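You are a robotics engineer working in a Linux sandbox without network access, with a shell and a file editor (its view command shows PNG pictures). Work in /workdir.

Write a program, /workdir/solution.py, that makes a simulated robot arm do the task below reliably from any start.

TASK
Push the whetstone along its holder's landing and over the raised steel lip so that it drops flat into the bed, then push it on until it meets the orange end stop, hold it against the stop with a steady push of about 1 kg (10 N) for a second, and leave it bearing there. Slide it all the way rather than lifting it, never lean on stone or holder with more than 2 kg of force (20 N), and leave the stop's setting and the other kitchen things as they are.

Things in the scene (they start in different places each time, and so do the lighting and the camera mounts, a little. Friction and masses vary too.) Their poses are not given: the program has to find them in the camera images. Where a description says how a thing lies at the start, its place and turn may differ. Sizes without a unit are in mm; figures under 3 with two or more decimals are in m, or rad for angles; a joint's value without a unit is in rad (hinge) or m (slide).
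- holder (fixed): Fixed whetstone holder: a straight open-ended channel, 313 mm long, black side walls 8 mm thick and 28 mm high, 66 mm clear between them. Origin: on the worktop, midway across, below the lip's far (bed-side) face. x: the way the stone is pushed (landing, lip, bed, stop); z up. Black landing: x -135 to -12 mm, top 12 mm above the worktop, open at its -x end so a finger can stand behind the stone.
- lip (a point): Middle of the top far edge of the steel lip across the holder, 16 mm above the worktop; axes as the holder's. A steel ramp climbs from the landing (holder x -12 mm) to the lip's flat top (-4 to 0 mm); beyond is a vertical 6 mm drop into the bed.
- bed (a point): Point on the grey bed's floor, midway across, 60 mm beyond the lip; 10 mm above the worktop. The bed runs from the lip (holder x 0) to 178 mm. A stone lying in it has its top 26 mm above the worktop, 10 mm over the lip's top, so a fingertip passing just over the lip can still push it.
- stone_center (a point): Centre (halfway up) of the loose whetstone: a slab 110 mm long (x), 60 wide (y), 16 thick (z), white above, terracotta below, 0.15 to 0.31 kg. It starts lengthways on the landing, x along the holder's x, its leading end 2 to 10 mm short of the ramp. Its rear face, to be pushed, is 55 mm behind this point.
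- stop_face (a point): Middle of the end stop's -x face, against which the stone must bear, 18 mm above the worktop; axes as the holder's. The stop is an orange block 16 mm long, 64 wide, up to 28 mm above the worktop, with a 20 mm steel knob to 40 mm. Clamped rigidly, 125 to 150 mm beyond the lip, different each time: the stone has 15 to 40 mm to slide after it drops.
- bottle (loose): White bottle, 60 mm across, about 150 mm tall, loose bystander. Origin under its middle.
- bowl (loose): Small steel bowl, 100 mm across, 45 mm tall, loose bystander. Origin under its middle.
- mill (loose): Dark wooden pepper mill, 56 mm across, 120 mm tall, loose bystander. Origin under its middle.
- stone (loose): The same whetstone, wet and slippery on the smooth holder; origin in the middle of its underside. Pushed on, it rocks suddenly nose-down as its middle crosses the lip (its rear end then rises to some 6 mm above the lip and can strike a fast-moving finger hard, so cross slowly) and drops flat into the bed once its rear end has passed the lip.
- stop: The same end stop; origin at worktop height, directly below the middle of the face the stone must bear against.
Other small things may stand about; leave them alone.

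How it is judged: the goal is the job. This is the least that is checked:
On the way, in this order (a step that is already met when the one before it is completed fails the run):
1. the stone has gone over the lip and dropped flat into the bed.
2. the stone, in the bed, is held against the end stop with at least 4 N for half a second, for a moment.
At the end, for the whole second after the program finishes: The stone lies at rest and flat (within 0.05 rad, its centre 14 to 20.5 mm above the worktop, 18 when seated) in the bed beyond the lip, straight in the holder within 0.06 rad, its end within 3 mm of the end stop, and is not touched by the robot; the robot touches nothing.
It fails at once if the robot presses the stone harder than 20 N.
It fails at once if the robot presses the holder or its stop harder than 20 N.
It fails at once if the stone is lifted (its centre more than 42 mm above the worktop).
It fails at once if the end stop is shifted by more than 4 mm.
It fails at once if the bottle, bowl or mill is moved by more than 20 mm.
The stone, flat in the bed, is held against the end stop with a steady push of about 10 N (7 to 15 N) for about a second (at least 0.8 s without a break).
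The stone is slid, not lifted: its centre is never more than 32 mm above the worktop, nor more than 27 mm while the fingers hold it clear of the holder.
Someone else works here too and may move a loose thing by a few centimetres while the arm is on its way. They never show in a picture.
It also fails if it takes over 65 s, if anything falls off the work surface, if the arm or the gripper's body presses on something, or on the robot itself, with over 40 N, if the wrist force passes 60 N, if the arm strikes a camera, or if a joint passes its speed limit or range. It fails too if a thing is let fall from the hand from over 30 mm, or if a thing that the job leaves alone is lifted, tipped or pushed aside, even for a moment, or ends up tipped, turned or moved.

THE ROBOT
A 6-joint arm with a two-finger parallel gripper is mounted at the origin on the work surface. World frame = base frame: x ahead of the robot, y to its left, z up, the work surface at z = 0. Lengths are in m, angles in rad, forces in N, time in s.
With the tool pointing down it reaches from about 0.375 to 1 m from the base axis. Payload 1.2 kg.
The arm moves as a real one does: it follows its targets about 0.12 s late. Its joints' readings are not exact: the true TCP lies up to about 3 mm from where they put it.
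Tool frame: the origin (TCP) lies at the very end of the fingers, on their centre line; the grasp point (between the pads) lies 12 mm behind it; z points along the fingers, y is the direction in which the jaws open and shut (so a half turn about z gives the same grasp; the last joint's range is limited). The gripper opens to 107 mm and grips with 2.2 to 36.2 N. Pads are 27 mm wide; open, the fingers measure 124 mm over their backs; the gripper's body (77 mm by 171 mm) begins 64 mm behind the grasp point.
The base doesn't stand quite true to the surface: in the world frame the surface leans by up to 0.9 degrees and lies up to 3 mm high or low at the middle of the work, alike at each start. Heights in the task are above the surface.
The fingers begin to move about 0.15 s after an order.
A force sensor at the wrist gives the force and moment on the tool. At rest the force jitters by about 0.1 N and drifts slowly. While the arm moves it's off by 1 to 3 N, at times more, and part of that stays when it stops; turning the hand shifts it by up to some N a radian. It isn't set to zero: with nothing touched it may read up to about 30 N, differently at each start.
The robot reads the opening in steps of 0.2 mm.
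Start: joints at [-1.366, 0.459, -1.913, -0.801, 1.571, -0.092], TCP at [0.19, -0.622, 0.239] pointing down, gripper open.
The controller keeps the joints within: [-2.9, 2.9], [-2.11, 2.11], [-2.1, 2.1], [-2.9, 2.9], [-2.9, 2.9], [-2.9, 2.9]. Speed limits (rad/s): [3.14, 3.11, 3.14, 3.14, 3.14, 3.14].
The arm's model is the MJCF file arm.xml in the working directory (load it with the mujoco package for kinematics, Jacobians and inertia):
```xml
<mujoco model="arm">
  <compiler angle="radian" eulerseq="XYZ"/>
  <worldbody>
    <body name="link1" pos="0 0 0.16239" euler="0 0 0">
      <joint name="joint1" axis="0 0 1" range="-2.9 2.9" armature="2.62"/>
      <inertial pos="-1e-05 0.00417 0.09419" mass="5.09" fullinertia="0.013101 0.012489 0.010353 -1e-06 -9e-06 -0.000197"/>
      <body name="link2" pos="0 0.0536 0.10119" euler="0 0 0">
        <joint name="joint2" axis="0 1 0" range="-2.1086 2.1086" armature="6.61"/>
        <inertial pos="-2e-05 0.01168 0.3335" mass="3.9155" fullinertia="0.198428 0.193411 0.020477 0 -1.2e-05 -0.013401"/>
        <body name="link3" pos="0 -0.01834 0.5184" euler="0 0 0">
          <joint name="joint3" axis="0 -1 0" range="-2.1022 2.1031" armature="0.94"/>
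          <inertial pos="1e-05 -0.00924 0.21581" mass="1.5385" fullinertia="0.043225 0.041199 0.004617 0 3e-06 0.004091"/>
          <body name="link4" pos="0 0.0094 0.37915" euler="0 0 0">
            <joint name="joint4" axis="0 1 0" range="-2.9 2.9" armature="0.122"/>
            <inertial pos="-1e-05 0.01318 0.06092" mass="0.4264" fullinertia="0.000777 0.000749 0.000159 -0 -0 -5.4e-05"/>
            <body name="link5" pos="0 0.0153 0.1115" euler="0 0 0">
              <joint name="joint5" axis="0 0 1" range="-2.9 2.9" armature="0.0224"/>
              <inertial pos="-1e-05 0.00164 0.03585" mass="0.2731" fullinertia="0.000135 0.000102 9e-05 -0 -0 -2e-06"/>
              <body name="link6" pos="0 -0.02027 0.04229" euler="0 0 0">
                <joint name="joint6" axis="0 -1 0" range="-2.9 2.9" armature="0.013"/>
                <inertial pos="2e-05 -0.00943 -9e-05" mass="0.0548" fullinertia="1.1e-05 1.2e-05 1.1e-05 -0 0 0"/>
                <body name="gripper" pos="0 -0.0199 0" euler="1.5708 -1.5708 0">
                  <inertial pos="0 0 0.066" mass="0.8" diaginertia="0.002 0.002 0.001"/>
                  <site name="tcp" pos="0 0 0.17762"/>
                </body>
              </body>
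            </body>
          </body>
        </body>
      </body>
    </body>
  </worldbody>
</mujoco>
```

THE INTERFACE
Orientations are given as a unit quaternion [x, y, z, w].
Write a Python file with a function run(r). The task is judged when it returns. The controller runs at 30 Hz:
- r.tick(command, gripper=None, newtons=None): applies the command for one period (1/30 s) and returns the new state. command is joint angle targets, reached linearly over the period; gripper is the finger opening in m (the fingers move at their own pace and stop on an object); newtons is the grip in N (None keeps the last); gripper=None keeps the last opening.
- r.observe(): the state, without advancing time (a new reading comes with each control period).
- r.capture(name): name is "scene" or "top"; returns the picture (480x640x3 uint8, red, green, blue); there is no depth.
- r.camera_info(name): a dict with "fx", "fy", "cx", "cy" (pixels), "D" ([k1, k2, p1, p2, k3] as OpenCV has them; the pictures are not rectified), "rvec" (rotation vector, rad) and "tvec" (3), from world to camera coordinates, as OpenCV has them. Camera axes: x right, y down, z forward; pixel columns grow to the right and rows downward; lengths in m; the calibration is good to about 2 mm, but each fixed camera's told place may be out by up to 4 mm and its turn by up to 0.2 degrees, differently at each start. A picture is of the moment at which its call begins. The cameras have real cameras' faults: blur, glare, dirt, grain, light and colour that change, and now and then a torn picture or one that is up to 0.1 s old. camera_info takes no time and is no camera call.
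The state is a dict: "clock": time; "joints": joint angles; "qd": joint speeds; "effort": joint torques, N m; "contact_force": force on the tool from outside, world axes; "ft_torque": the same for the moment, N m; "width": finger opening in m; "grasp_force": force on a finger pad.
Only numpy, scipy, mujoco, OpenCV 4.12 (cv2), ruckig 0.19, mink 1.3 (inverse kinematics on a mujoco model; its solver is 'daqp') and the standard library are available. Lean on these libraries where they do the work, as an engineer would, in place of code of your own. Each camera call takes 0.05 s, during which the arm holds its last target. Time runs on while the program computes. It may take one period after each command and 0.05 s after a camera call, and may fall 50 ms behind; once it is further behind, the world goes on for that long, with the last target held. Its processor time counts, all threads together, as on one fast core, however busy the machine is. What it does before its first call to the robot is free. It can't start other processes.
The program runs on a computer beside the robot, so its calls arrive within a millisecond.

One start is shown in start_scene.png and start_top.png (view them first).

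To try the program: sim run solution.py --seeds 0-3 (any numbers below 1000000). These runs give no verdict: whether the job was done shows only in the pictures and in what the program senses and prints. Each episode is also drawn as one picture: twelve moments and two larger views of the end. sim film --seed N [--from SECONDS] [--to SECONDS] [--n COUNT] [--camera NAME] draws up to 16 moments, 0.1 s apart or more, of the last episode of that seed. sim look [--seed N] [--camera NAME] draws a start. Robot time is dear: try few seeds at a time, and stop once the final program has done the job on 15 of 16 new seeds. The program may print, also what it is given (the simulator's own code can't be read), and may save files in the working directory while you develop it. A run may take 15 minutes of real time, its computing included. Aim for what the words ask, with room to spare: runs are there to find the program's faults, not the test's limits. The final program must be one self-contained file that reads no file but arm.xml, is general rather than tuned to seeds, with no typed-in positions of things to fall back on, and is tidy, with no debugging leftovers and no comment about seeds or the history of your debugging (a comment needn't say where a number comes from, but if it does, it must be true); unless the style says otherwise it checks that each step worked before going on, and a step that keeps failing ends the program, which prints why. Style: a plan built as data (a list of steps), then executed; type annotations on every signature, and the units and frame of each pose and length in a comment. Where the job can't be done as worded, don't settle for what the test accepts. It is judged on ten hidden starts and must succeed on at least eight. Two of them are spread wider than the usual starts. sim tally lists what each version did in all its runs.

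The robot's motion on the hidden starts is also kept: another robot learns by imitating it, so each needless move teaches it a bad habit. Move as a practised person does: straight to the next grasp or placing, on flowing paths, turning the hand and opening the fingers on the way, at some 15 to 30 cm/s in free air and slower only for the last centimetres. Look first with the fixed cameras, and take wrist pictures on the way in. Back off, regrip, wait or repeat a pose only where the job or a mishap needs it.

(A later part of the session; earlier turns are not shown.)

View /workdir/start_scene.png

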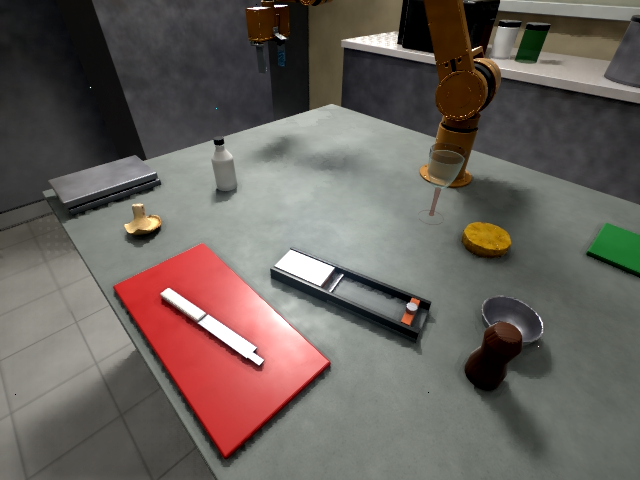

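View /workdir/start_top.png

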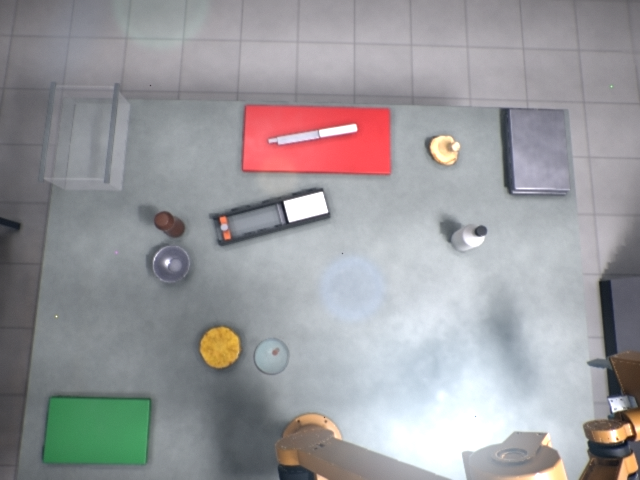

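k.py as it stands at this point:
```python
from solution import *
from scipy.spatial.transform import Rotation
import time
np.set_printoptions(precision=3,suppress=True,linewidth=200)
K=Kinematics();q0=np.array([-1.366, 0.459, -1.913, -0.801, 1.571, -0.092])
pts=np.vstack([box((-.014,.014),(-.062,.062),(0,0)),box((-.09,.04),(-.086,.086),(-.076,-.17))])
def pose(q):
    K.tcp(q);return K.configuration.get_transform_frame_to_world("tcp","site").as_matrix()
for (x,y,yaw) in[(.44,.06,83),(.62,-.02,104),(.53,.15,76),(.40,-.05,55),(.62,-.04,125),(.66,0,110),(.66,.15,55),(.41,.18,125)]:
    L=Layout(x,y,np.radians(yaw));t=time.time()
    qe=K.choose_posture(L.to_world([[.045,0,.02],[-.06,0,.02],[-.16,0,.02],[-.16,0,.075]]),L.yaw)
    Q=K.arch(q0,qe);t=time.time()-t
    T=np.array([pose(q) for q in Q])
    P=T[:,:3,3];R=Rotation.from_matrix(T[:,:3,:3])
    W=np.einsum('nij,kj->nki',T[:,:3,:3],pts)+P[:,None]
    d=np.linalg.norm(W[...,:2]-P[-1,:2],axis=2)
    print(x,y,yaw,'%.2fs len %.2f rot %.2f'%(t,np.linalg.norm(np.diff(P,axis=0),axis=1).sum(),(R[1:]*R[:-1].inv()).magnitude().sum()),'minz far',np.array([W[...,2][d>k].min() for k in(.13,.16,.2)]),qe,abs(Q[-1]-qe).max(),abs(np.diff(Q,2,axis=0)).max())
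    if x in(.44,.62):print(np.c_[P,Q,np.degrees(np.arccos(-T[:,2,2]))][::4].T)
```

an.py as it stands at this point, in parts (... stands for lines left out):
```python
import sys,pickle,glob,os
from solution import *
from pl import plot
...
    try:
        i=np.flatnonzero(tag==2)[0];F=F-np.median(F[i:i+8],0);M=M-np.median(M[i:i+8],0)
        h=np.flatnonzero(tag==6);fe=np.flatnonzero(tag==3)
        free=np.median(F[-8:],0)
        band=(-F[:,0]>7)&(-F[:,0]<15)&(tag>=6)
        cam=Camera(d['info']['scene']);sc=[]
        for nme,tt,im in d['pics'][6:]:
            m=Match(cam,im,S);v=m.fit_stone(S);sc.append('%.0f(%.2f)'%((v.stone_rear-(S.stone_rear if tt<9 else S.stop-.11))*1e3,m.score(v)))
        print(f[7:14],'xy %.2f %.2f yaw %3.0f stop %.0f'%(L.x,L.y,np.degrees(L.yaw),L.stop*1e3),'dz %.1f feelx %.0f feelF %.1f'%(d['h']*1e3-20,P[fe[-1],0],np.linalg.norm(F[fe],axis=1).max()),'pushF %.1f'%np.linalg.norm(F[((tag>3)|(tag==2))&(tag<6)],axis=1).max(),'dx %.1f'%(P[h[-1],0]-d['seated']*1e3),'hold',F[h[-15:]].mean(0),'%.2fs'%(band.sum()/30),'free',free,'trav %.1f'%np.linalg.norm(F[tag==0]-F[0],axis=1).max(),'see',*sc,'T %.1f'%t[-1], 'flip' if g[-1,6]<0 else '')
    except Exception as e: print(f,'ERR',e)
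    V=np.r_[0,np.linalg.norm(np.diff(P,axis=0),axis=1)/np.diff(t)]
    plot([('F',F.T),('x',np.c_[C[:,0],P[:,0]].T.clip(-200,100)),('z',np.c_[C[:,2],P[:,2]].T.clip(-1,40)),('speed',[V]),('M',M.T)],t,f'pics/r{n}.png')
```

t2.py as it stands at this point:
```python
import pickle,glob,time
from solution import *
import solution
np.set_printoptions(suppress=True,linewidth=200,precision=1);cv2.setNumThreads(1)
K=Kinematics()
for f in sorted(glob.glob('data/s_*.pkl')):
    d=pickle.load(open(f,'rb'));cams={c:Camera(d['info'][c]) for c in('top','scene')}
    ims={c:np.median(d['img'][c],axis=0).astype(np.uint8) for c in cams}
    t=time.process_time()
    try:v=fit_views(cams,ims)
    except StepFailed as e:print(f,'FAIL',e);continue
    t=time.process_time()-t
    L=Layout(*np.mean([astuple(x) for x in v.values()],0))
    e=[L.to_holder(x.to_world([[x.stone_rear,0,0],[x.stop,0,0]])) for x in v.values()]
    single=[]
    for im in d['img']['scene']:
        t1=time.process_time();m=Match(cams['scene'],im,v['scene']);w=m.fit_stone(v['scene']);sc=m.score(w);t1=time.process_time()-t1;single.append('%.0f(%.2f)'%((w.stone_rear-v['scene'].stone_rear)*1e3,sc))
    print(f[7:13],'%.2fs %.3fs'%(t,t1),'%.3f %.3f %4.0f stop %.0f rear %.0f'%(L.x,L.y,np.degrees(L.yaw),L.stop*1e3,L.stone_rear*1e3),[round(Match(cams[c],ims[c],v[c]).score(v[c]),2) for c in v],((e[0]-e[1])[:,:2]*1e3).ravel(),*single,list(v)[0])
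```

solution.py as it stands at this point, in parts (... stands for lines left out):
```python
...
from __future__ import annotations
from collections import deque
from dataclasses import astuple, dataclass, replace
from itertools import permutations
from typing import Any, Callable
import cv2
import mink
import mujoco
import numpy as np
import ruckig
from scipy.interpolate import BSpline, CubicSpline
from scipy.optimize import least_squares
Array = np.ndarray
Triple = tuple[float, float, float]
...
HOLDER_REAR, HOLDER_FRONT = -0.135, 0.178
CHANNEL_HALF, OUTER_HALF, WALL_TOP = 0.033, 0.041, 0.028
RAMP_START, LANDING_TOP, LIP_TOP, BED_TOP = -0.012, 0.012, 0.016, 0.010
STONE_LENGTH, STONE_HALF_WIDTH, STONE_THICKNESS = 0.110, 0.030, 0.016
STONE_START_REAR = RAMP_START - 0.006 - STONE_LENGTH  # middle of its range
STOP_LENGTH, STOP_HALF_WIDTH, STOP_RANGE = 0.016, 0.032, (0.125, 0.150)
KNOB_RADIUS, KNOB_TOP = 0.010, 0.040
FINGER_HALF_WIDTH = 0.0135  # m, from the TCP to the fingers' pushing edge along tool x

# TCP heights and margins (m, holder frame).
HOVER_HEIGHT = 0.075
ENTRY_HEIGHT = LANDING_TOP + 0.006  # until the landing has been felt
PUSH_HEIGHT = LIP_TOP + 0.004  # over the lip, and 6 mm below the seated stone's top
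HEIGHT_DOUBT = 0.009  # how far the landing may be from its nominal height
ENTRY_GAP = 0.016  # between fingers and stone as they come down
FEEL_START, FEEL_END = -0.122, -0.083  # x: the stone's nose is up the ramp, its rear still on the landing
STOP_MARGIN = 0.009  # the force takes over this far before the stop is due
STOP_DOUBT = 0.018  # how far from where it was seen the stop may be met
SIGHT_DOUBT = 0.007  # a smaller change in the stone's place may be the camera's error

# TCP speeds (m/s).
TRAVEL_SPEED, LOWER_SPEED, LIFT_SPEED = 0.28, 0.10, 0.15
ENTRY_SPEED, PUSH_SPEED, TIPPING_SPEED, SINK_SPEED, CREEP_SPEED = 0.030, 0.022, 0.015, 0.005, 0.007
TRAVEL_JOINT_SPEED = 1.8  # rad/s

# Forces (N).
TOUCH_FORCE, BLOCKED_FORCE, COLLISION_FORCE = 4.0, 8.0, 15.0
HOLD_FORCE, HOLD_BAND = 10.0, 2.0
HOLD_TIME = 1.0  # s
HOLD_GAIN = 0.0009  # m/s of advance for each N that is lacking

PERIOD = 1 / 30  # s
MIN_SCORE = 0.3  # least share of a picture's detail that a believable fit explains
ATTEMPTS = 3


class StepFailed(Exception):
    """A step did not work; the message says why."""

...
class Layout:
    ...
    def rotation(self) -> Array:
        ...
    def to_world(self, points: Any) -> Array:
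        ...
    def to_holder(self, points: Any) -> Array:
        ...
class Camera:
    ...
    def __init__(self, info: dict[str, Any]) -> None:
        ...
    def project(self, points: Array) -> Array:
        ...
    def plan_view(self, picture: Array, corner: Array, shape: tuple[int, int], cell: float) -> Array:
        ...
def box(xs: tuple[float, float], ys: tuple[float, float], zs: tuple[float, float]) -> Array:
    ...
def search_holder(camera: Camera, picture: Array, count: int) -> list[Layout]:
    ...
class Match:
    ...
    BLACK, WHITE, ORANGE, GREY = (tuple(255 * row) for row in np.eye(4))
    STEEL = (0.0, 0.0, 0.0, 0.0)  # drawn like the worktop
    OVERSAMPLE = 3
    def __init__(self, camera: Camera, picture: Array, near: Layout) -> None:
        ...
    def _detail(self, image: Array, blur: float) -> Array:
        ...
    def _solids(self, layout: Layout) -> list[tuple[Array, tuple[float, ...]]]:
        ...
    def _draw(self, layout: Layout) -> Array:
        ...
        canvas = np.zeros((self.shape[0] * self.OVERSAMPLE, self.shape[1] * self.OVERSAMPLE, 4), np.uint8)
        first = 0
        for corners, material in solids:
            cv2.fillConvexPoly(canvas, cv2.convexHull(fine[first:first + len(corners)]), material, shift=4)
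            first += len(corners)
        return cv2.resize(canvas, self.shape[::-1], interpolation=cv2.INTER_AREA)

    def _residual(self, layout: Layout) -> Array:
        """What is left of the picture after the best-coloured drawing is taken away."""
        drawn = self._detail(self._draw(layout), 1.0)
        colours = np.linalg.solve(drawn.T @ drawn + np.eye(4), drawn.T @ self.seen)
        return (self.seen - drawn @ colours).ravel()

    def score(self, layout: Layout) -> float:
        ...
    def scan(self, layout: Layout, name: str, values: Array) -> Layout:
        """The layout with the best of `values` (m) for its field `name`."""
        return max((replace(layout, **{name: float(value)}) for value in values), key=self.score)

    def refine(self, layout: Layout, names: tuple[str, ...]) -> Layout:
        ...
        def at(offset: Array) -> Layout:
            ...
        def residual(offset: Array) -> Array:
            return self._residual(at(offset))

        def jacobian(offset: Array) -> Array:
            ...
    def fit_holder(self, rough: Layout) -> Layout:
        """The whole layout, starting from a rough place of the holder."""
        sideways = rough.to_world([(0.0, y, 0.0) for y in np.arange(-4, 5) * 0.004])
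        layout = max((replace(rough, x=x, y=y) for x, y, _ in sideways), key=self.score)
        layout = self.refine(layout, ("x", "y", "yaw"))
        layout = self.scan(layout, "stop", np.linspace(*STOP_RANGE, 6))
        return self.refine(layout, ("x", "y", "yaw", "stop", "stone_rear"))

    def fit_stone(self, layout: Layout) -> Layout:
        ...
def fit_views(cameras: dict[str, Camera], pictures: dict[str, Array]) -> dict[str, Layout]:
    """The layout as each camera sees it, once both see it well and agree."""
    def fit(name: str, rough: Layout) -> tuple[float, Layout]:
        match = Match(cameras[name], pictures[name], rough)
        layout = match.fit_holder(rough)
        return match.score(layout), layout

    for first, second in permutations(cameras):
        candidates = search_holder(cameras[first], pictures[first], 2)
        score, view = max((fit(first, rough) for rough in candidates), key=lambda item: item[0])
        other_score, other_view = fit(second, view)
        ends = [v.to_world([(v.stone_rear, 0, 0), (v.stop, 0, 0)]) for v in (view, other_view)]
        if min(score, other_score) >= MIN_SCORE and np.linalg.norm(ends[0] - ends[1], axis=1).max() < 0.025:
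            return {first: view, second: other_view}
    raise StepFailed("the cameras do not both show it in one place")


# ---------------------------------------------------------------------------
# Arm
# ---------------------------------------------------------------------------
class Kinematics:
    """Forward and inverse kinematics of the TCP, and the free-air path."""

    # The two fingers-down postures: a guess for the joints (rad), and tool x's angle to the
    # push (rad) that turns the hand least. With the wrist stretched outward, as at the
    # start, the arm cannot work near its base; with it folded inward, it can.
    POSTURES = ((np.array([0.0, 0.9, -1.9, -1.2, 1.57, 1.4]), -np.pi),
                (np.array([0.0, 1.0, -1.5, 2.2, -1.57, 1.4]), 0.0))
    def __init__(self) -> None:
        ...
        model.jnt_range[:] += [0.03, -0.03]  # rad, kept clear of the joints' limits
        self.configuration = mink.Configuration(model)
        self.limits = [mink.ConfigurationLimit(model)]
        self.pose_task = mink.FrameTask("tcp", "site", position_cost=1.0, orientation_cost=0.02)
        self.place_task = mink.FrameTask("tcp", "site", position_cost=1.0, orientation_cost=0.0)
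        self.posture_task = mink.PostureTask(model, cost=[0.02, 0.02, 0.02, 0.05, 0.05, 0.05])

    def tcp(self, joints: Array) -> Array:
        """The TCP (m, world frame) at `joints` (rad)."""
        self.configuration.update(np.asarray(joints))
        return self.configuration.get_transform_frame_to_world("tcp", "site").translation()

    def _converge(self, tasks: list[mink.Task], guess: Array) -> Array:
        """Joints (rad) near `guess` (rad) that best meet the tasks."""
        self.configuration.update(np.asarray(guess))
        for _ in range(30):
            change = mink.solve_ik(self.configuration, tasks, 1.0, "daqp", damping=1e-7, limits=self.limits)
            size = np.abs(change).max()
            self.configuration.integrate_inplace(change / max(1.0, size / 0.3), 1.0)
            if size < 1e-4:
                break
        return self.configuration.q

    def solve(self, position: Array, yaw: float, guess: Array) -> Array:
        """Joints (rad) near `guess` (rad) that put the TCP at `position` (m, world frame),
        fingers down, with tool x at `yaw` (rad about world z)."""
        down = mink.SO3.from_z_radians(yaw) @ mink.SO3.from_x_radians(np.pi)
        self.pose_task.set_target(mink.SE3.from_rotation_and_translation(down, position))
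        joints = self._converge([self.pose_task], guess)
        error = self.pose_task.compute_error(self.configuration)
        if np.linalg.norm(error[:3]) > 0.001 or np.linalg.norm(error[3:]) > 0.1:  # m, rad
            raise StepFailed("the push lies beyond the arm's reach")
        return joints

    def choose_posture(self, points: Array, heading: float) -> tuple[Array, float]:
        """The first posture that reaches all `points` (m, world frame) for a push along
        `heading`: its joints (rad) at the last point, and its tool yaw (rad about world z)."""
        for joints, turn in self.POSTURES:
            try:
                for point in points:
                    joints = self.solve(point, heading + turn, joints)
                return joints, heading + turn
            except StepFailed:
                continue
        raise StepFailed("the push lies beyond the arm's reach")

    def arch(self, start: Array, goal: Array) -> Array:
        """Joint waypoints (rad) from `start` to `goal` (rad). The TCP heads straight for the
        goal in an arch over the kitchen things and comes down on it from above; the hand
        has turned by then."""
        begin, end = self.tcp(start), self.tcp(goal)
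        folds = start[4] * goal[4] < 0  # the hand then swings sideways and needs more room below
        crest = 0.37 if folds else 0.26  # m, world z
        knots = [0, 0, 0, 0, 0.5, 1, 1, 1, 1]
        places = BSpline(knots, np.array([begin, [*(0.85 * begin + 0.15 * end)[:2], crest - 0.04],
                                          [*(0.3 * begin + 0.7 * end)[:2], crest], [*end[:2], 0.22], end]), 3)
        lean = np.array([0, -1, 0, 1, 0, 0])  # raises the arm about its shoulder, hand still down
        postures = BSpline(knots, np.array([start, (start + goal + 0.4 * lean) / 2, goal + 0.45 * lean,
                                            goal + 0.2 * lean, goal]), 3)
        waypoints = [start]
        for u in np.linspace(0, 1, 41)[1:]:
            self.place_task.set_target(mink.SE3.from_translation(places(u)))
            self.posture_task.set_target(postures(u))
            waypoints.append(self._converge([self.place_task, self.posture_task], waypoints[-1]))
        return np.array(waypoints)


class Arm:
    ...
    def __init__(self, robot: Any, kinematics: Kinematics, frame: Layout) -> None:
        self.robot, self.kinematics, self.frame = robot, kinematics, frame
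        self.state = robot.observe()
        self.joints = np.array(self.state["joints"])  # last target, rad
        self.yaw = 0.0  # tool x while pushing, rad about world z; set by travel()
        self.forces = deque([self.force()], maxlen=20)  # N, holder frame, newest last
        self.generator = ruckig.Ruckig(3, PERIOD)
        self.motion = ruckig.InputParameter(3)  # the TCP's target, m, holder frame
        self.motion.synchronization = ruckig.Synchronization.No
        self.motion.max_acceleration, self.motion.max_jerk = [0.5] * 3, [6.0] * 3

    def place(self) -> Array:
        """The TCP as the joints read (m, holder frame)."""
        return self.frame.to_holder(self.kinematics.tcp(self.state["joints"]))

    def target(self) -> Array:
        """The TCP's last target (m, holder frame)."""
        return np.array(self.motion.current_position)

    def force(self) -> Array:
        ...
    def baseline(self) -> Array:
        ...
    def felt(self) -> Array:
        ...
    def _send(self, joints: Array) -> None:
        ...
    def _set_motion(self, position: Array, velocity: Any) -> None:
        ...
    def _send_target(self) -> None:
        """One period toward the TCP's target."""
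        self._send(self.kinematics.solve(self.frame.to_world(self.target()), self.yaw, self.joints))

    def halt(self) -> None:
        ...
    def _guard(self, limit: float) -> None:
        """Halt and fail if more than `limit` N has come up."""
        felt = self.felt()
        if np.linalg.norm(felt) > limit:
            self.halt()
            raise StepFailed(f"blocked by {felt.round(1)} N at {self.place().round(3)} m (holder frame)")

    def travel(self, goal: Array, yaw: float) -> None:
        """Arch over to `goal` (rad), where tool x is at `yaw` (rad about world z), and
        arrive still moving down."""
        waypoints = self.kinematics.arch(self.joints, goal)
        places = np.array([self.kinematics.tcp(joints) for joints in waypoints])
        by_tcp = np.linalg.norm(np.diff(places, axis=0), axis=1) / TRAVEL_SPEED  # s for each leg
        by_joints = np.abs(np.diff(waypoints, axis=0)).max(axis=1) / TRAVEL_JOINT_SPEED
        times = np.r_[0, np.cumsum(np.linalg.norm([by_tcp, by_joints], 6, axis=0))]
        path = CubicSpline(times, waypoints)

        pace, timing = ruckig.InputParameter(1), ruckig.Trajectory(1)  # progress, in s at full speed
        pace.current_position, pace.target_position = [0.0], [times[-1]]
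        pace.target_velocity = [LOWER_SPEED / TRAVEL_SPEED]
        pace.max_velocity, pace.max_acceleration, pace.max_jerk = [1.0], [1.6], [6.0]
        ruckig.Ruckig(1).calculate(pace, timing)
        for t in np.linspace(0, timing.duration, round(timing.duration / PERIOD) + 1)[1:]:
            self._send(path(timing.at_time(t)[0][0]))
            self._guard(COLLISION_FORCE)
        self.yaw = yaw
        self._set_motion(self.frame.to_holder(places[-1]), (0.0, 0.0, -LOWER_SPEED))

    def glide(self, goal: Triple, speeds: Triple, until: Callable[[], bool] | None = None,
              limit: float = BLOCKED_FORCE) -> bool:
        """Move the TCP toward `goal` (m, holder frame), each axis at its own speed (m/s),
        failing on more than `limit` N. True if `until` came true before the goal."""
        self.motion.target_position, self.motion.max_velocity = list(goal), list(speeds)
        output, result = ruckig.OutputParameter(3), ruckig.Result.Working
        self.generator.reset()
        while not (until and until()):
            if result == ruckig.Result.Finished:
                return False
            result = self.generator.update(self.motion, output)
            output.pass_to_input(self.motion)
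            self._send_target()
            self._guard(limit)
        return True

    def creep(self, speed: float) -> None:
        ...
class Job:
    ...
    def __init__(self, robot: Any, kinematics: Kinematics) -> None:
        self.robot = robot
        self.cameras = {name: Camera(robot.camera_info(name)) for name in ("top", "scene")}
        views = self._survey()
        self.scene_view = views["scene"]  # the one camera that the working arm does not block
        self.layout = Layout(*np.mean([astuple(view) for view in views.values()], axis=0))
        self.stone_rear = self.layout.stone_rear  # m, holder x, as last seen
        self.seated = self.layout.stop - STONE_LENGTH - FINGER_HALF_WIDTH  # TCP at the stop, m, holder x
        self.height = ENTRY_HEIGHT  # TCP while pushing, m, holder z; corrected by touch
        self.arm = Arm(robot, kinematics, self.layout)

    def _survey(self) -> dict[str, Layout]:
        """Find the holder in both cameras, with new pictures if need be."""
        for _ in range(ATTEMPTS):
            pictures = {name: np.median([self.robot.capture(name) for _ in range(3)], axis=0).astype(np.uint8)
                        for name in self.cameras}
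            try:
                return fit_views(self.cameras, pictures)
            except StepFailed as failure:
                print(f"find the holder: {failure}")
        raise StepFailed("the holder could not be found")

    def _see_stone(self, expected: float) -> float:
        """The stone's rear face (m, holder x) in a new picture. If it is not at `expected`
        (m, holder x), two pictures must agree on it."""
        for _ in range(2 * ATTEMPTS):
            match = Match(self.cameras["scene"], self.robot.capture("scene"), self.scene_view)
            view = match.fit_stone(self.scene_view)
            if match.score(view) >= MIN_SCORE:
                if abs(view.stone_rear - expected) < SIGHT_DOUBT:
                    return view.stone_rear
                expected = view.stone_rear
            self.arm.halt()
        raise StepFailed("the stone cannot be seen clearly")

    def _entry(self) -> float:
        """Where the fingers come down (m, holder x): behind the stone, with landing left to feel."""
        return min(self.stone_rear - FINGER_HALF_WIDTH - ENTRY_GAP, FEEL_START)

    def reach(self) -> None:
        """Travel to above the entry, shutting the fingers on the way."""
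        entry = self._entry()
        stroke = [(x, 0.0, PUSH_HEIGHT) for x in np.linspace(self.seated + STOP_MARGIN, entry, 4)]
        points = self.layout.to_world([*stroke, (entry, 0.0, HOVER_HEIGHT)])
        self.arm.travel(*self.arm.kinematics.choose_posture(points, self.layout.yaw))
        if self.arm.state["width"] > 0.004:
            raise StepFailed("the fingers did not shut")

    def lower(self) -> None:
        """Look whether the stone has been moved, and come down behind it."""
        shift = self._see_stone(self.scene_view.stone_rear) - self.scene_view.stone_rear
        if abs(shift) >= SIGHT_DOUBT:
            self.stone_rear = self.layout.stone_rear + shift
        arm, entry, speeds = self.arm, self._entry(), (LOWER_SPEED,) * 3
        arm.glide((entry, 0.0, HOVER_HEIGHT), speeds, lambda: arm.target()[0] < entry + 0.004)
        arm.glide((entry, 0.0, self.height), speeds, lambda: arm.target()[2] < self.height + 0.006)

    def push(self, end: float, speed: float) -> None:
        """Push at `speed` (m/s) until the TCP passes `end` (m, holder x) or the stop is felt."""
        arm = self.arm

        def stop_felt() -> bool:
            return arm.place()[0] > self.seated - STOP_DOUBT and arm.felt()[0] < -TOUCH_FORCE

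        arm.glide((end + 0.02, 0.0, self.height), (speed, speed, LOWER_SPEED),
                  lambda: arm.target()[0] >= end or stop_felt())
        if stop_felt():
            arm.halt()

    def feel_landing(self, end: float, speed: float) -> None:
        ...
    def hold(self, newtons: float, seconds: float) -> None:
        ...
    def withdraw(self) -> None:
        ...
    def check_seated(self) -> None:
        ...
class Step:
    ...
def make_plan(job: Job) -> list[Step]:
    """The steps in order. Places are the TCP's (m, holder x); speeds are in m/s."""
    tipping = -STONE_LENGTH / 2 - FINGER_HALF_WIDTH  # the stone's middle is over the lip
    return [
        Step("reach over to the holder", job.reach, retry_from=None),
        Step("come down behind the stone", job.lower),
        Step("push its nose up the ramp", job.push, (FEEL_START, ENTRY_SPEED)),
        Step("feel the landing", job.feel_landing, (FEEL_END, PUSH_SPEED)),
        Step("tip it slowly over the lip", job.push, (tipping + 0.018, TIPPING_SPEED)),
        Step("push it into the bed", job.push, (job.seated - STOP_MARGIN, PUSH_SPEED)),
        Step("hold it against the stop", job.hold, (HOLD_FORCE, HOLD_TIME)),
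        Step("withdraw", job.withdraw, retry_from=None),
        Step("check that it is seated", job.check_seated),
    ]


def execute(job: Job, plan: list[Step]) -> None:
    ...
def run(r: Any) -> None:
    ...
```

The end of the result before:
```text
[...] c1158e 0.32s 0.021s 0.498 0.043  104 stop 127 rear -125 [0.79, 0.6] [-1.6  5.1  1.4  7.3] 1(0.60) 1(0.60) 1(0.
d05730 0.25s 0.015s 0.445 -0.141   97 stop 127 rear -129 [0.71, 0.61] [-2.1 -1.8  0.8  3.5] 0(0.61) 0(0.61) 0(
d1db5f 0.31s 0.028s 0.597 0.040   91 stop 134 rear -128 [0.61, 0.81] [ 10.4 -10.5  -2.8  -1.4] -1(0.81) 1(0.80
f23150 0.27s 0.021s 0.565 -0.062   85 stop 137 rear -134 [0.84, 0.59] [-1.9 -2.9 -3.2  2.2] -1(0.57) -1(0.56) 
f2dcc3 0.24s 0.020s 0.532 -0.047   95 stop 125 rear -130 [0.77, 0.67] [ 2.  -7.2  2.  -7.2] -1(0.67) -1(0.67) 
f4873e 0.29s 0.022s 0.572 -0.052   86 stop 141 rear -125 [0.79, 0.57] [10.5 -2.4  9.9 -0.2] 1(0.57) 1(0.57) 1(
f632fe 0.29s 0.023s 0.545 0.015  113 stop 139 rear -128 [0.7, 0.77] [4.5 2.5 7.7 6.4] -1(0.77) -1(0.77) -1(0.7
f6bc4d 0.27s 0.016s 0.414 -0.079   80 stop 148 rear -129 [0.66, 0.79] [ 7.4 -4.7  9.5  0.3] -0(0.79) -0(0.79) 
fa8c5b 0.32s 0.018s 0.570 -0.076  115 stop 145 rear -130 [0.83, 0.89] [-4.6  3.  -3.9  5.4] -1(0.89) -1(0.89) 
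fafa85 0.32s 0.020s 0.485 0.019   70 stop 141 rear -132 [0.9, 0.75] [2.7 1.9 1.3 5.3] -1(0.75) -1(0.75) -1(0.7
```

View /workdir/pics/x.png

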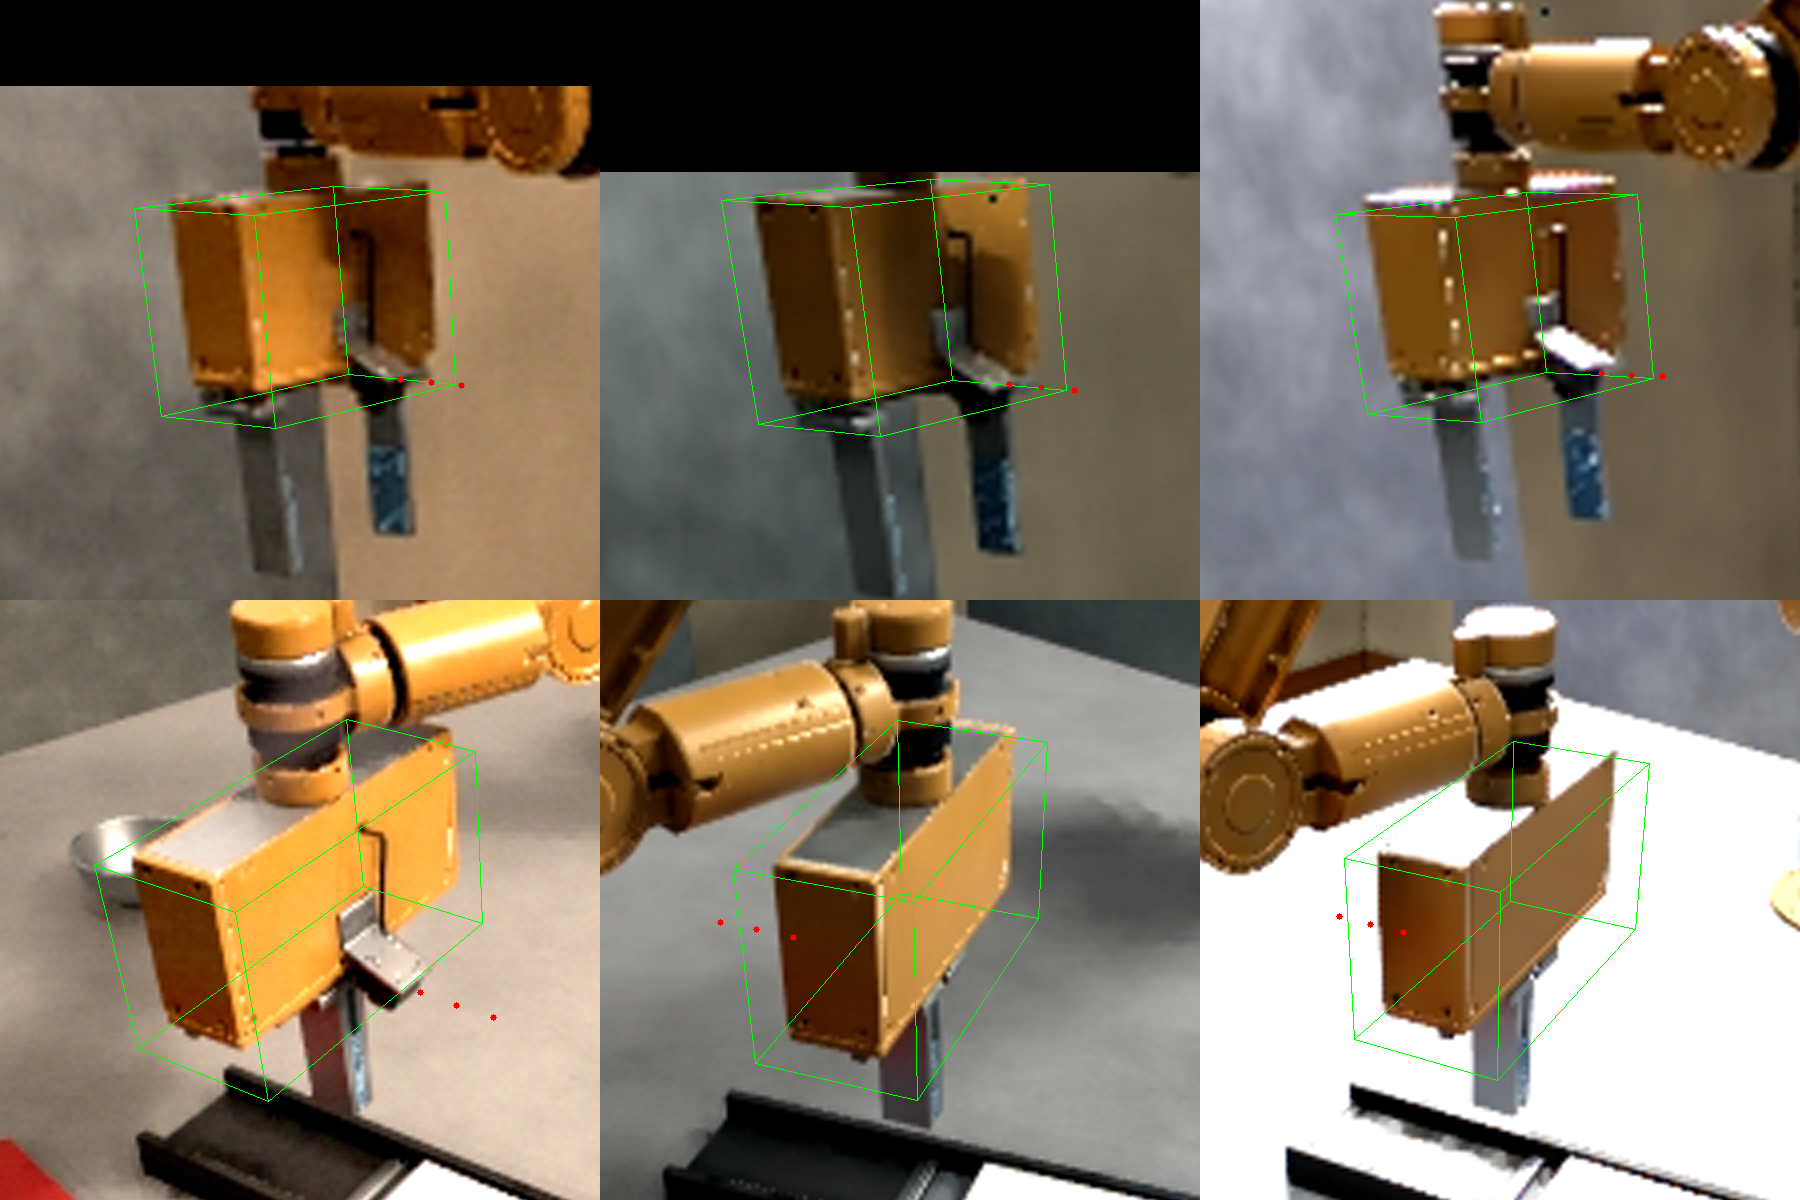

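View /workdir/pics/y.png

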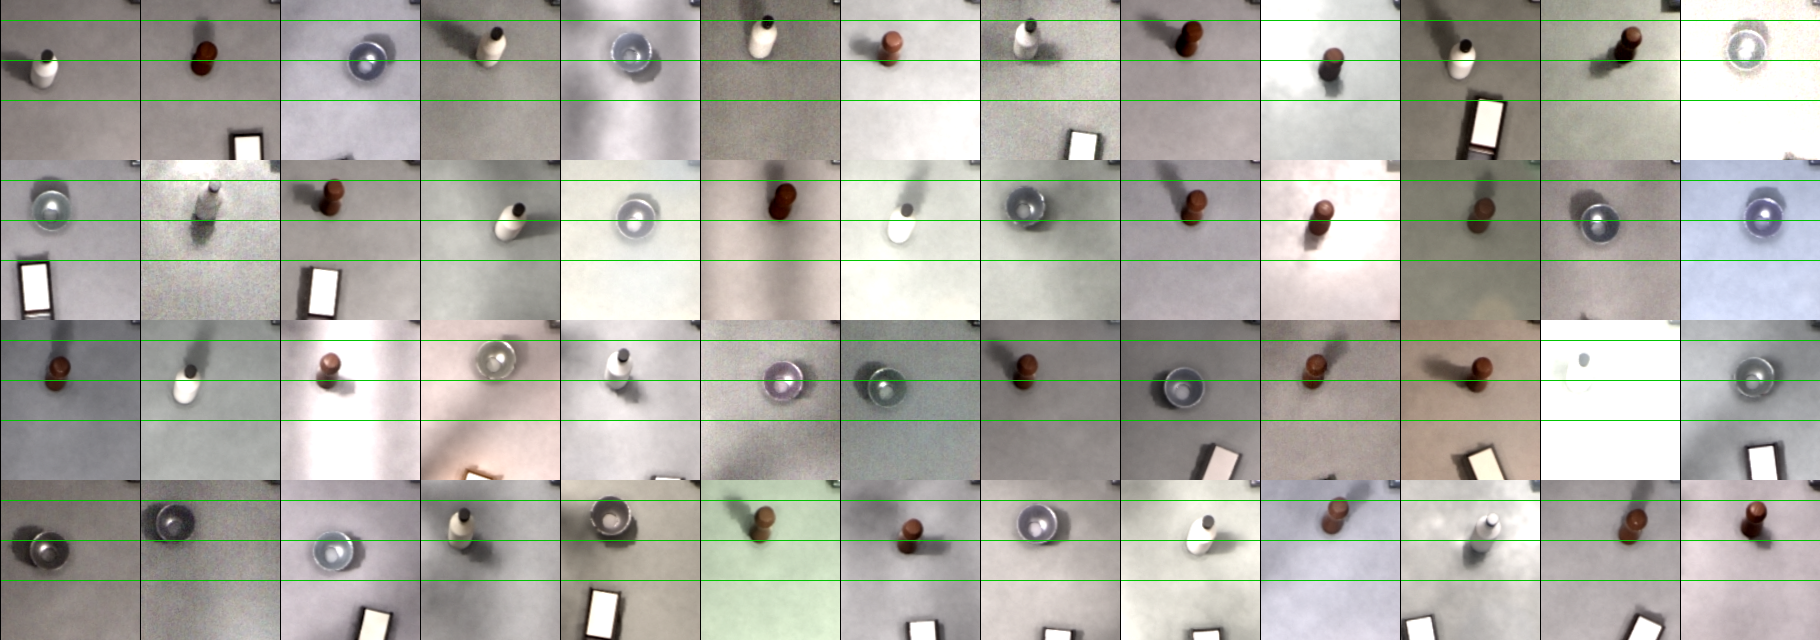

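```bash
cd /workdir; python - <<'E'
s=open('solution.py').read()
def rep(a,b):
    global s
    assert s.count(a)==1,a
    s=s.replace(a,b)
def between(a,b,new):
    global s
    i=s.index(a);j=s.index(b,i);s=s[:i]+new+s[j:]
# ---- vision
between('    def _residual','    def scan','''    def _colour(self, layout: Layout) -> tuple[Array, Array]:
        """The materials' best colours (rows: black, white, orange, grey; columns: brightness,
        warmth), and what is left of the picture once the drawing is taken away."""
        drawn = self._detail(self._draw(layout), 1.0)
        colours = np.linalg.solve(drawn.T @ drawn + np.eye(4), drawn.T @ self.seen)
        return colours * 255, (self.seen - drawn @ colours).ravel()

    def explained(self, layout: Layout) -> float:
        """How much of the picture's detail the layout explains (sum of squares)."""
        return float(np.sum(self.seen**2) - np.sum(self._colour(layout)[1] ** 2))

    def believable(self, layout: Layout) -> bool:
        """Whether the layout explains a fair share of the detail, with dark walls, a
        brighter stone and a warm-coloured stop."""
        black, white, orange, _ = self._colour(layout)[0]
        return bool(self.explained(layout) > MIN_SHARE * np.sum(self.seen**2)
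                    and black[0] < min(0.0, white[0]) and orange[1] > MIN_WARMTH)

''')
s=s.replace("key=self.score","key=self.explained")
rep("return self._residual(at(offset))","return self._colour(at(offset))[1]")
between('    def fit(name','    raise StepFailed("the cameras','''    for first, second in permutations(cameras):
        fits = []
        for rough in search_holder(cameras[first], pictures[first], 2):
            match = Match(cameras[first], pictures[first], rough)
            view = match.fit_holder(rough)
            if match.believable(view):
                fits.append((match.explained(view), view))
        if not fits:
            continue
        _, view = max(fits, key=lambda item: item[0])
        match = Match(cameras[second], pictures[second], view)
        other = match.fit_holder(view)
        ends = [v.to_world([(v.stone_rear, 0, 0), (v.stop, 0, 0)]) for v in (view, other)]  # m, world frame
        if match.believable(other) and np.linalg.norm(ends[0] - ends[1], axis=1).max() < 0.025:
            return {first: view, second: other}
''')
rep("if match.score(view) >= MIN_SCORE:","if match.believable(view):")
rep("MIN_SCORE = 0.3  # least share of a picture's detail that a believable fit explains","MIN_SHARE = 0.2  # least share of a picture's detail that a believable fit explains\nMIN_WARMTH = 0.5  # least excess of red over blue in the stop, in roots of grey levels")
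# ---- lean
between("# TCP heights and margins","# TCP speeds","""# Places of the pushing edge, and margins (m, holder frame). The pushing edge is the shut
# fingertips' lower edge on the side of the stone.
HOVER_HEIGHT = 0.075
ENTRY_HEIGHT = LANDING_TOP + 0.006  # until the landing has been felt
PUSH_HEIGHT = LIP_TOP + 0.004  # over the lip, and 6 mm below the seated stone's top
HEIGHT_DOUBT = 0.009  # how far below its nominal height the landing is felt for
ENTRY_GAP = 0.017  # behind the stone as the fingers come down
FEEL_START, FEEL_END = -0.104, -0.069  # x: the stone's nose is up the ramp, its rear on the landing
STOP_MARGIN = 0.009  # the force takes over this far before the stop is due
STOP_DOUBT = 0.018  # how far from where it was seen the stop may be met
SIGHT_DOUBT = 0.007  # a smaller change in the stone's place may be the camera's error

# Behind the holder the hand leans over it, which keeps the gripper's body away from
# whatever stands there. It comes upright between LEAN_END and FEEL_START.
LEAN = 0.5  # rad about holder y
LEAN_END = -0.144  # m, holder x

""")
rep("# TCP speeds (m/s).","# Speeds of the hand (m/s).")
rep("class Kinematics:",'''def hand_pose(frame: Layout, edge: Any, turn: float) -> mink.SE3:
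    """The TCP's pose (m, world frame) with the pushing edge at `edge` (m, holder frame)
    and tool x at `turn` (rad) to the push."""
    upright = np.clip((edge[0] - LEAN_END) / (FEEL_START - LEAN_END), 0, 1)
    lean = LEAN * (1 + np.cos(np.pi * upright)) / 2
    axes = mink.SO3.from_z_radians(frame.yaw) @ mink.SO3.from_y_radians(lean)
    tcp = frame.to_world(edge) - axes.apply(np.array([FINGER_HALF_WIDTH, 0.0, 0.0]))
    fingers_down = mink.SO3.from_z_radians(turn) @ mink.SO3.from_x_radians(np.pi)
    return mink.SE3.from_rotation_and_translation(axes @ fingers_down, tcp)


class Kinematics:''')
between("    def tcp(self","    def _converge",'''    def pose(self, joints: Array) -> mink.SE3:
        """The TCP's pose (m, world frame) at `joints` (rad)."""
        self.configuration.update(np.asarray(joints))
        return self.configuration.get_transform_frame_to_world("tcp", "site")

''')
between("    def solve(self","        joints = self._converge([self.pose_task]",'''    def solve(self, pose: mink.SE3, guess: Array) -> Array:
        """Joints (rad) near `guess` (rad) that put the TCP at `pose` (m, world frame)."""
        self.pose_task.set_target(pose)
''')
between("    def choose_posture","            except StepFailed",'''    def choose_posture(self, frame: Layout, edges: list[Triple]) -> tuple[Array, float]:
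        """The first posture that takes the pushing edge to all `edges` (m, holder frame):
        its joints (rad) at the last of them, and tool x's angle to the push (rad)."""
        for joints, turn in self.POSTURES:
            try:
                for edge in edges:
                    joints = self.solve(hand_pose(frame, edge, turn), joints)
                return joints, turn
''')
rep("begin, end = self.tcp(start), self.tcp(goal)","begin, end = self.pose(start).translation(), self.pose(goal).translation()")
rep("lean = np.array([0, -1, 0, 1, 0, 0])  # raises the arm about its shoulder, hand still down","up = np.array([0, -1, 0, 1, 0, 0])  # raises the arm about its shoulder without tilting the hand")
between("        postures = BSpline","        waypoints = [start]","""        postures = BSpline(knots, np.array([start, (start + goal + 0.4 * up) / 2, goal + 0.45 * up,
                                            goal + 0.2 * up, goal]), 3)
""")
rep("self.yaw = 0.0  # tool x while pushing, rad about world z; set by travel()","self.turn = 0.0  # tool x's angle to the push, rad; set by travel()")
rep("# the TCP's target, m, holder frame","# the pushing edge's target, m, holder frame")
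rep('''        """The TCP as the joints read (m, holder frame)."""
        return self.frame.to_holder(self.kinematics.tcp(self.state["joints"]))''','''        """The pushing edge as the joints read (m, holder frame)."""
        edge = np.array([FINGER_HALF_WIDTH * np.cos(self.turn), 0.0, 0.0])  # m, tool frame
        return self.frame.to_holder(self.kinematics.pose(self.state["joints"]).apply(edge))''')
rep("The TCP's last target","The pushing edge's last target")
rep("One period toward the TCP's target","One period toward the pushing edge's target")
rep("self.kinematics.solve(self.frame.to_world(self.target()), self.yaw, self.joints)","self.kinematics.solve(hand_pose(self.frame, self.target(), self.turn), self.joints)")
between("    def travel","        by_tcp",'''    def travel(self, hover: Triple, later: list[Triple]) -> None:
        """Arch over to `hover`, in a posture that also reaches the places `later` (all of the
        pushing edge, m, holder frame), and arrive still moving down."""
        goal, self.turn = self.kinematics.choose_posture(self.frame, [*reversed(later), hover])
        waypoints = self.kinematics.arch(self.joints, goal)
        places = np.array([self.kinematics.pose(joints).translation() for joints in waypoints])
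''')
rep('''        self.yaw = yaw
        self._set_motion(self.frame.to_holder(places[-1]), (0.0, 0.0, -LOWER_SPEED))''','''        self._set_motion(np.array(hover), (0.0, 0.0, -LOWER_SPEED))''')
rep("Move the TCP toward","Move the pushing edge toward")
rep("self.layout.stop - STONE_LENGTH - FINGER_HALF_WIDTH  # TCP at the stop, m, holder x","self.layout.stop - STONE_LENGTH  # the stone's rear face at the stop, m, holder x")
rep("# TCP while pushing, m, holder z","# of the pushing edge, m, holder z")
rep("self.stone_rear - FINGER_HALF_WIDTH - ENTRY_GAP","self.stone_rear - ENTRY_GAP")
between("        stroke = [","        if self.arm.state[",'''        stroke = [(x, 0.0, PUSH_HEIGHT) for x in np.linspace(entry, self.seated + STOP_MARGIN, 14)]
        self.arm.travel((entry, 0.0, HOVER_HEIGHT), stroke)
''')
rep("(LOWER_SPEED,) * 3","(LOWER_SPEED / 2, LOWER_SPEED / 2, LOWER_SPEED)")
rep("until the TCP passes","until the edge passes")
rep("Places are the TCP's","Places are the pushing edge's")
rep("-STONE_LENGTH / 2 - FINGER_HALF_WIDTH  #","-STONE_LENGTH / 2  #")
open('solution.py','w').write(s)
a=open('an.py').read().replace("K.tcp(q)","K.pose(q).apply(np.array([.0135*(1 if g[-1,6]<0 else -1),0,0]))").replace("m.score(v)","m.explained(v)/np.sum(m.seen**2)")
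open('an.py','w').write(a)
E
cat > t2.py <<'E'
import pickle,glob,time
from solution import *
np.set_printoptions(suppress=True,linewidth=200,precision=1);cv2.setNumThreads(1)
rows=[]
for f in sorted(glob.glob('data/s_*.pkl')):
    d=pickle.load(open(f,'rb'));cams={c:Camera(d['info'][c]) for c in('top','scene')}
    ims={c:np.median(d['img'][c],axis=0).astype(np.uint8) for c in cams}
    try:v=fit_views(cams,ims)
    except StepFailed as e:print(f,'FAIL',e);continue
    L=v['top'];o=[]
    for c in cams:
        m=Match(cams[c],ims[c],v[c]);col=m._colour(v[c])[0];e=m.explained(v[c]);o.append(np.array([col[0,0],col[1,0],col[2,1],10*e/np.sum(m.seen**2)]))
        alt=[]
        for r in search_holder(cams[c],ims[c],3):
            if np.cos(r.yaw-L.yaw)<.9:
                m=Match(cams[c],ims[c],r);w=m.fit_holder(r);alt.append((m.explained(w)/e,m._colour(w)[0][2,1],m.believable(w)))
        o.append('alt %.2f %.1f %s'%max(alt) if alt else '')
    print(f[7:13],'%4.0f'%np.degrees(L.yaw),list(v)[0],*o)
E
OMP_NUM_THREADS=1 python t2.py
cat > k.py <<'E'
from solution import *
import itertools
np.set_printoptions(precision=3,suppress=True,linewidth=200)
K=Kinematics();q0=np.array([-1.366, 0.459, -1.913, -0.801, 1.571, -0.092])
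pts=np.vstack([box((-.0135,.0135),(-.01,.01),(0,0)),box((-.0385,.0385),(-.086,.086),(-.076,-.17))])
bad=0;R=[]
for x,y,yaw in itertools.product((.38,.44,.52,.58,.62,.65,.68),(-.22,-.17,-.05,.08,.2),(52,65,90,115,128)):
    L=Layout(x,y,np.radians(yaw))
    st=[(a,0,.02) for a in np.linspace(-.145,.049,14)]
    try:qe,turn=K.choose_posture(L,[*reversed(st),(-.145,0,.075)])
    except StepFailed:print('unreach',x,y,yaw);continue
    Q=list(K.arch(q0,qe));na=len(Q);assert abs(Q[-1]-qe).max()<2e-3,(x,y,yaw,Q[-1]-qe)
    try:
        for e in [(-.145,0,z) for z in(.06,.04)]+[(a,0,.02) for a in np.arange(-.145,.04,.001)]+[(.02,0,.075)]:Q.append(K.solve(hand_pose(L,e,turn),Q[-1]))
    except StepFailed:print('late unreach',x,y,yaw,e);continue
    Q=np.array(Q);W=[];H=[]
    for q in Q:
        T=K.pose(q).as_matrix();W.append(pts@T[:3,:3].T+T[:3,3]);H.append(K.configuration.data.body('link4').xpos.copy())
    W=L.to_holder(np.array(W).reshape(-1,3));H=np.array(H)
    low=H[H[:,2]<.215]
    R.append([x,y,yaw,turn,W[W[:,2]<.165,0].min(),H[:,2].min(),low[:,1].min() if len(low) else 0,low[:,1].max() if len(low) else 0,abs(np.diff(Q[na+2:-1],axis=0)).max()*30,abs(np.diff(Q[:na],2,axis=0)).max()])
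R=np.array(R);print(R.min(0),R.max(0),sep='\n');print(R[np.argsort(R[:,6])[:5]]);print(R[np.argsort(-R[:,8])[:5]]);print(R[np.argsort(R[:,5])[:5]])
E
python k.py
```

```text
067c11   84 top [-1.7  4.4  2.8  5.5] alt 0.68 -0.2 False [-5.7  3.3  5.9  7. ] alt 0.28 -0.0 False
08479b   88 top [-6.1  4.6  6.4  8.7] alt 0.63 -0.2 False [-7.2  2.9  7.   8.1] alt 0.34 0.1 False
08b5c3   72 top [-3.6  6.1  5.7  7.2] alt 0.65 0.1 False [-5.   5.2  6.5  7. ] alt 0.48 -0.9 False
08da1f   66 top [-3.1  6.7  5.2  6.9] alt 0.70 0.1 False [-5.3  5.   7.3  8.2] alt 0.48 -0.8 False
0a9725  110 top [-3.7  5.4  6.4  7.7] alt 0.61 -0.4 False [-4.2  3.   1.6  5.2] alt 0.33 -0.0 False
0c0596   69 top [-5.   6.3  5.5  8.3] alt 0.73 -0.1 False [-5.9  3.1  7.   7.7] alt 0.48 -0.3 False
1262ff  116 top [-3.   2.8  2.4  5.2] alt 0.72 0.0 False [-5.8  4.5  6.4  7.2] alt 0.38 -0.1 False
14fa1c   98 top [-4.   5.7  6.3  8. ] alt 0.65 0.1 False [-6.6  1.6  3.1  6.3] alt 0.35 0.1 False
19aef8   77 top [-3.9  5.9  4.8  6.3] alt 0.74 0.2 False [-4.1  4.5  4.9  7.8] alt 0.47 -0.1 False
1d632a  103 top [-4.5  4.4  5.7  8.3] alt 0.75 0.5 False [-3.9  1.8  4.2  5.5] alt 0.33 -0.5 False
1e1829  101 top [-3.5  8.3  5.5  7. ] alt 0.69 0.1 False [-5.8  5.   7.2  8.5] alt 0.50 -0.1 False
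1f1c48   83 top [-3.5  6.5  5.6  6.6] alt 0.66 0.1 False [-5.8  3.6  5.7  6.8] alt 0.51 -0.1 False
1f8578  104 top [-5.2  1.5  2.8  8. ] alt 0.75 0.2 False [-7.2  1.7  5.5  7.5] alt 0.30 -0.0 False
21f57f   85 top [-5.3  5.4  6.1  8.4] alt 0.62 0.1 False [-6.4  2.9  6.3  8.8] alt 0.57 0.1 False
23109a  105 top [-5.   4.9  5.8  8.5] alt 0.70 0.3 False [-6.5  2.8  6.2  7.8] alt 0.33 -0.0 False
2372be   98 top [-2.7  6.   4.   6.5] alt 0.72 0.1 False [-5.1  5.   5.2  8.1] alt 0.50 -0.1 False
266889   68 top [-4.3  6.   6.   7.9] alt 0.65 0.4 False [-3.8  5.2  2.4  4.9] alt 0.50 -0.2 False
data/s_2eb900.pkl FAIL the cameras do not both show it in one place
329988  111 top [-5.2  3.5  2.4  7.1] alt 0.82 0.3 False [-5.1  3.9  6.5  8.1] alt 0.47 -0.2 False
3d6e68   75 top [-3.8  3.1  3.4  7.2] alt 0.80 -0.0 False [-4.9  1.3  3.   5.6] alt 0.35 0.1 False
3e8218   72 top [-4.9  5.4  6.5  8.4] alt 0.69 0.0 False [-4.   3.4  2.9  4.8] alt 0.44 0.0 False
46c69b   95 top [-3.8  6.5  5.1  6.3] alt 0.66 0.3 False [-7.   3.3  7.   8. ] alt 0.50 -0.0 False
4dcfa0   90 top [-5.2  2.4  5.2  8.3] alt 0.72 0.4 False [-4.9 -0.2  4.2  6.4] alt 0.51 -0.4 False
4eeabc   73 top [-3.1  5.5  4.2  8.6] alt 0.72 0.0 False [-5.5  2.5  5.9  6.3] alt 0.31 -0.1 False
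5232ec  113 top [-3.7  6.6  5.4  6.6] alt 0.68 0.0 False [-4.   5.4  4.4  7.9] alt 0.62 -0.1 False
5c3599   79 top [-3.9  3.3  3.6  7.3] alt 0.83 0.1 False [-5.8  4.2  6.2  6.7] alt 0.27 -0.2 False
748cc7   94 top [-5.   5.5  5.6  8.3] alt 0.63 -0.0 False [-8.1  1.3  5.6  7.8] alt 0.34 0.1 False
7651ce   65 top [-2.1  7.4  4.4  7.6] alt 0.82 0.1 False [-3.6  5.   6.9  6. ] alt 0.56 -0.8 False
7f8a64   82 top [-4.7  3.2  5.9  8.6] alt 0.72 -0.1 False [-6.4  1.9  5.9  6.5] alt 0.31 0.2 False
8a70fb  108 top [-2.8  3.6  3.5  5.6] alt 0.63 -2.1 False [-6.6  4.3  3.1  7.6] alt 0.52 -0.7 False
8b5184   94 top [-4.8  4.   6.2  8. ] alt 0.71 0.1 False [-6.3 -0.9  2.6  5. ] alt 0.74 0.4 False
99de46   83 top [-3.5  5.8  5.6  6.5] alt 0.63 -0.1 False [-5.6  3.6  2.2  6.1] alt 0.27 0.1 False
9a4b42   75 top [-3.1  2.7  3.9  5.2] alt 0.84 0.4 False [-3.2  3.5  4.4  8.3] alt 0.51 -0.2 False
a1ef3e   76 top [-3.4  6.9  4.3  6.7] alt 0.72 -0.0 False [-4.8  3.4  6.   8.3] alt 0.28 -0.4 False
a27cb7  112 top [-2.1  5.2  3.9  6.9] alt 0.70 0.0 False [-4.6  3.9  5.1  8.1] alt 0.41 -0.1 False
a62540   66 top [-3.   7.1  5.6  6.9] alt 0.72 0.1 False [-3.4  6.3  5.4  6.3] alt 0.61 -0.6 False
aab279   69 top [-3.2  5.   4.6  6.3] alt 0.66 -0.1 False [-4.4  6.5  6.9  7.3] alt 0.66 -1.0 False
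ad1876   66 top [-2.5 -0.7  2.4  6.4] alt 0.86 -0.0 False [-3.8  3.3  1.6  4.3] alt 0.40 -0.2 False
adcfe6   83 top [-3.2  6.3  5.4  7.1] alt 0.66 0.0 False [-5.5  4.5  6.1  6.9] alt 0.52 0.3 False
b56814   95 top [-3.3  6.9  5.3  7.1] alt 0.70 0.1 False [-4.8  4.1  5.   7.7] alt 0.24 -0.2 False
bc570c  107 top [-1.8  5.2  4.8  7.3] alt 0.68 0.0 False [-6.4  3.5  6.2  7.7] alt 0.26 -0.2 False
bfcdc3  102 top [-3.6  6.7  5.5  7.7] alt 0.70 0.1 False [-6.4  3.7  5.9  7.5] alt 0.32 -0.0 False
c1158e  105 top [-3.5  7.2  6.7  7.9] alt 0.65 0.2 False [-6.3 -0.3  2.1  6. ] alt 0.36 -0.1 False
d05730   98 top [-3.3  7.1  6.2  7.1] alt 0.69 0.2 False [-5.1  4.7  1.6  6.1] alt 0.38 -0.1 False
data/s_d1db5f.pkl FAIL the cameras do not both show it in one place
f23150   85 top [-4.2  6.2  6.1  8.4] alt 0.65 0.1 False [-3.6  3.1  3.2  5.9] alt 0.48 0.1 False
f2dcc3   95 top [-3.1  6.5  5.7  7.7] alt 0.69 0.1 False [-5.6  4.   4.6  6.7] alt 0.37 -0.2 False
f4873e   86 top [-3.   5.2  4.5  7.9] alt 0.66 0.1 False [-3.6  3.9  3.4  5.7] alt 0.41 -0.3 False
f632fe  113 top [-3.5  4.2  4.1  7. ] alt 0.75 -0.0 False [-5.5  5.   5.5  7.7] alt 0.38 0.0 False
f6bc4d   80 top [-3.6  5.1  4.8  6.6] alt 0.89 0.1 False [-5.4  4.8  5.   7.9] alt 0.57 -0.1 False
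fa8c5b  116 top [-5.   5.5  6.   8.3] alt 0.64 0.0 False [-6.2  4.4  6.8  8.9] alt 0.39 -0.2 False
fafa85   71 top [-7.3  3.5  6.5  9. ] alt 0.83 -0.2 False [-6.   4.   4.2  7.5] alt 0.47 -0.6 False
[ 0.38  -0.22  52.    -3.142 -0.183  0.149 -0.361 -0.358  0.448  0.002]
[  0.68    0.2   128.      0.     -0.169   0.238   0.156   0.184   0.87    0.065]
[[ 0.52  -0.22  52.     0.    -0.175  0.212 -0.361 -0.358  0.588  0.026]
 [ 0.58  -0.22  52.     0.    -0.176  0.207 -0.356 -0.351  0.585  0.027]
 [ 0.44  -0.17  52.     0.    -0.175  0.213 -0.312 -0.309  0.589  0.025]
 [ 0.52  -0.17  52.     0.    -0.176  0.206 -0.305 -0.298  0.583  0.026]
 [ 0.58  -0.17  52.     0.    -0.176  0.201 -0.302 -0.292  0.577  0.027]]
[[  0.58   -0.22  128.      0.     -0.169   0.238   0.      0.      0.87    0.026]
 [  0.62   -0.22  128.     -3.142  -0.169   0.149  -0.237  -0.211   0.84    0.002]
 [  0.65   -0.22  128.     -3.142  -0.169   0.15   -0.24   -0.213   0.827   0.002]
 [  0.62   -0.17  128.     -3.142  -0.169   0.151  -0.196  -0.169   0.82    0.003]
 [  0.68   -0.22  128.     -3.142  -0.169   0.15   -0.242  -0.215   0.815   0.002]]
[[  0.62   -0.22  128.     -3.142  -0.169   0.149  -0.237  -0.211   0.84    0.002]
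 [  0.65   -0.22  128.     -3.142  -0.169   0.15   -0.24   -0.213   0.827   0.002]
 [  0.68   -0.22  128.     -3.142  -0.169   0.15   -0.242  -0.215   0.815   0.002]
 [  0.62   -0.17  128.     -3.142  -0.169   0.151  -0.196  -0.169   0.82    0.003]
 [  0.65   -0.17  128.     -3.142  -0.169   0.152  -0.198  -0.171   0.806   0.002]]
```

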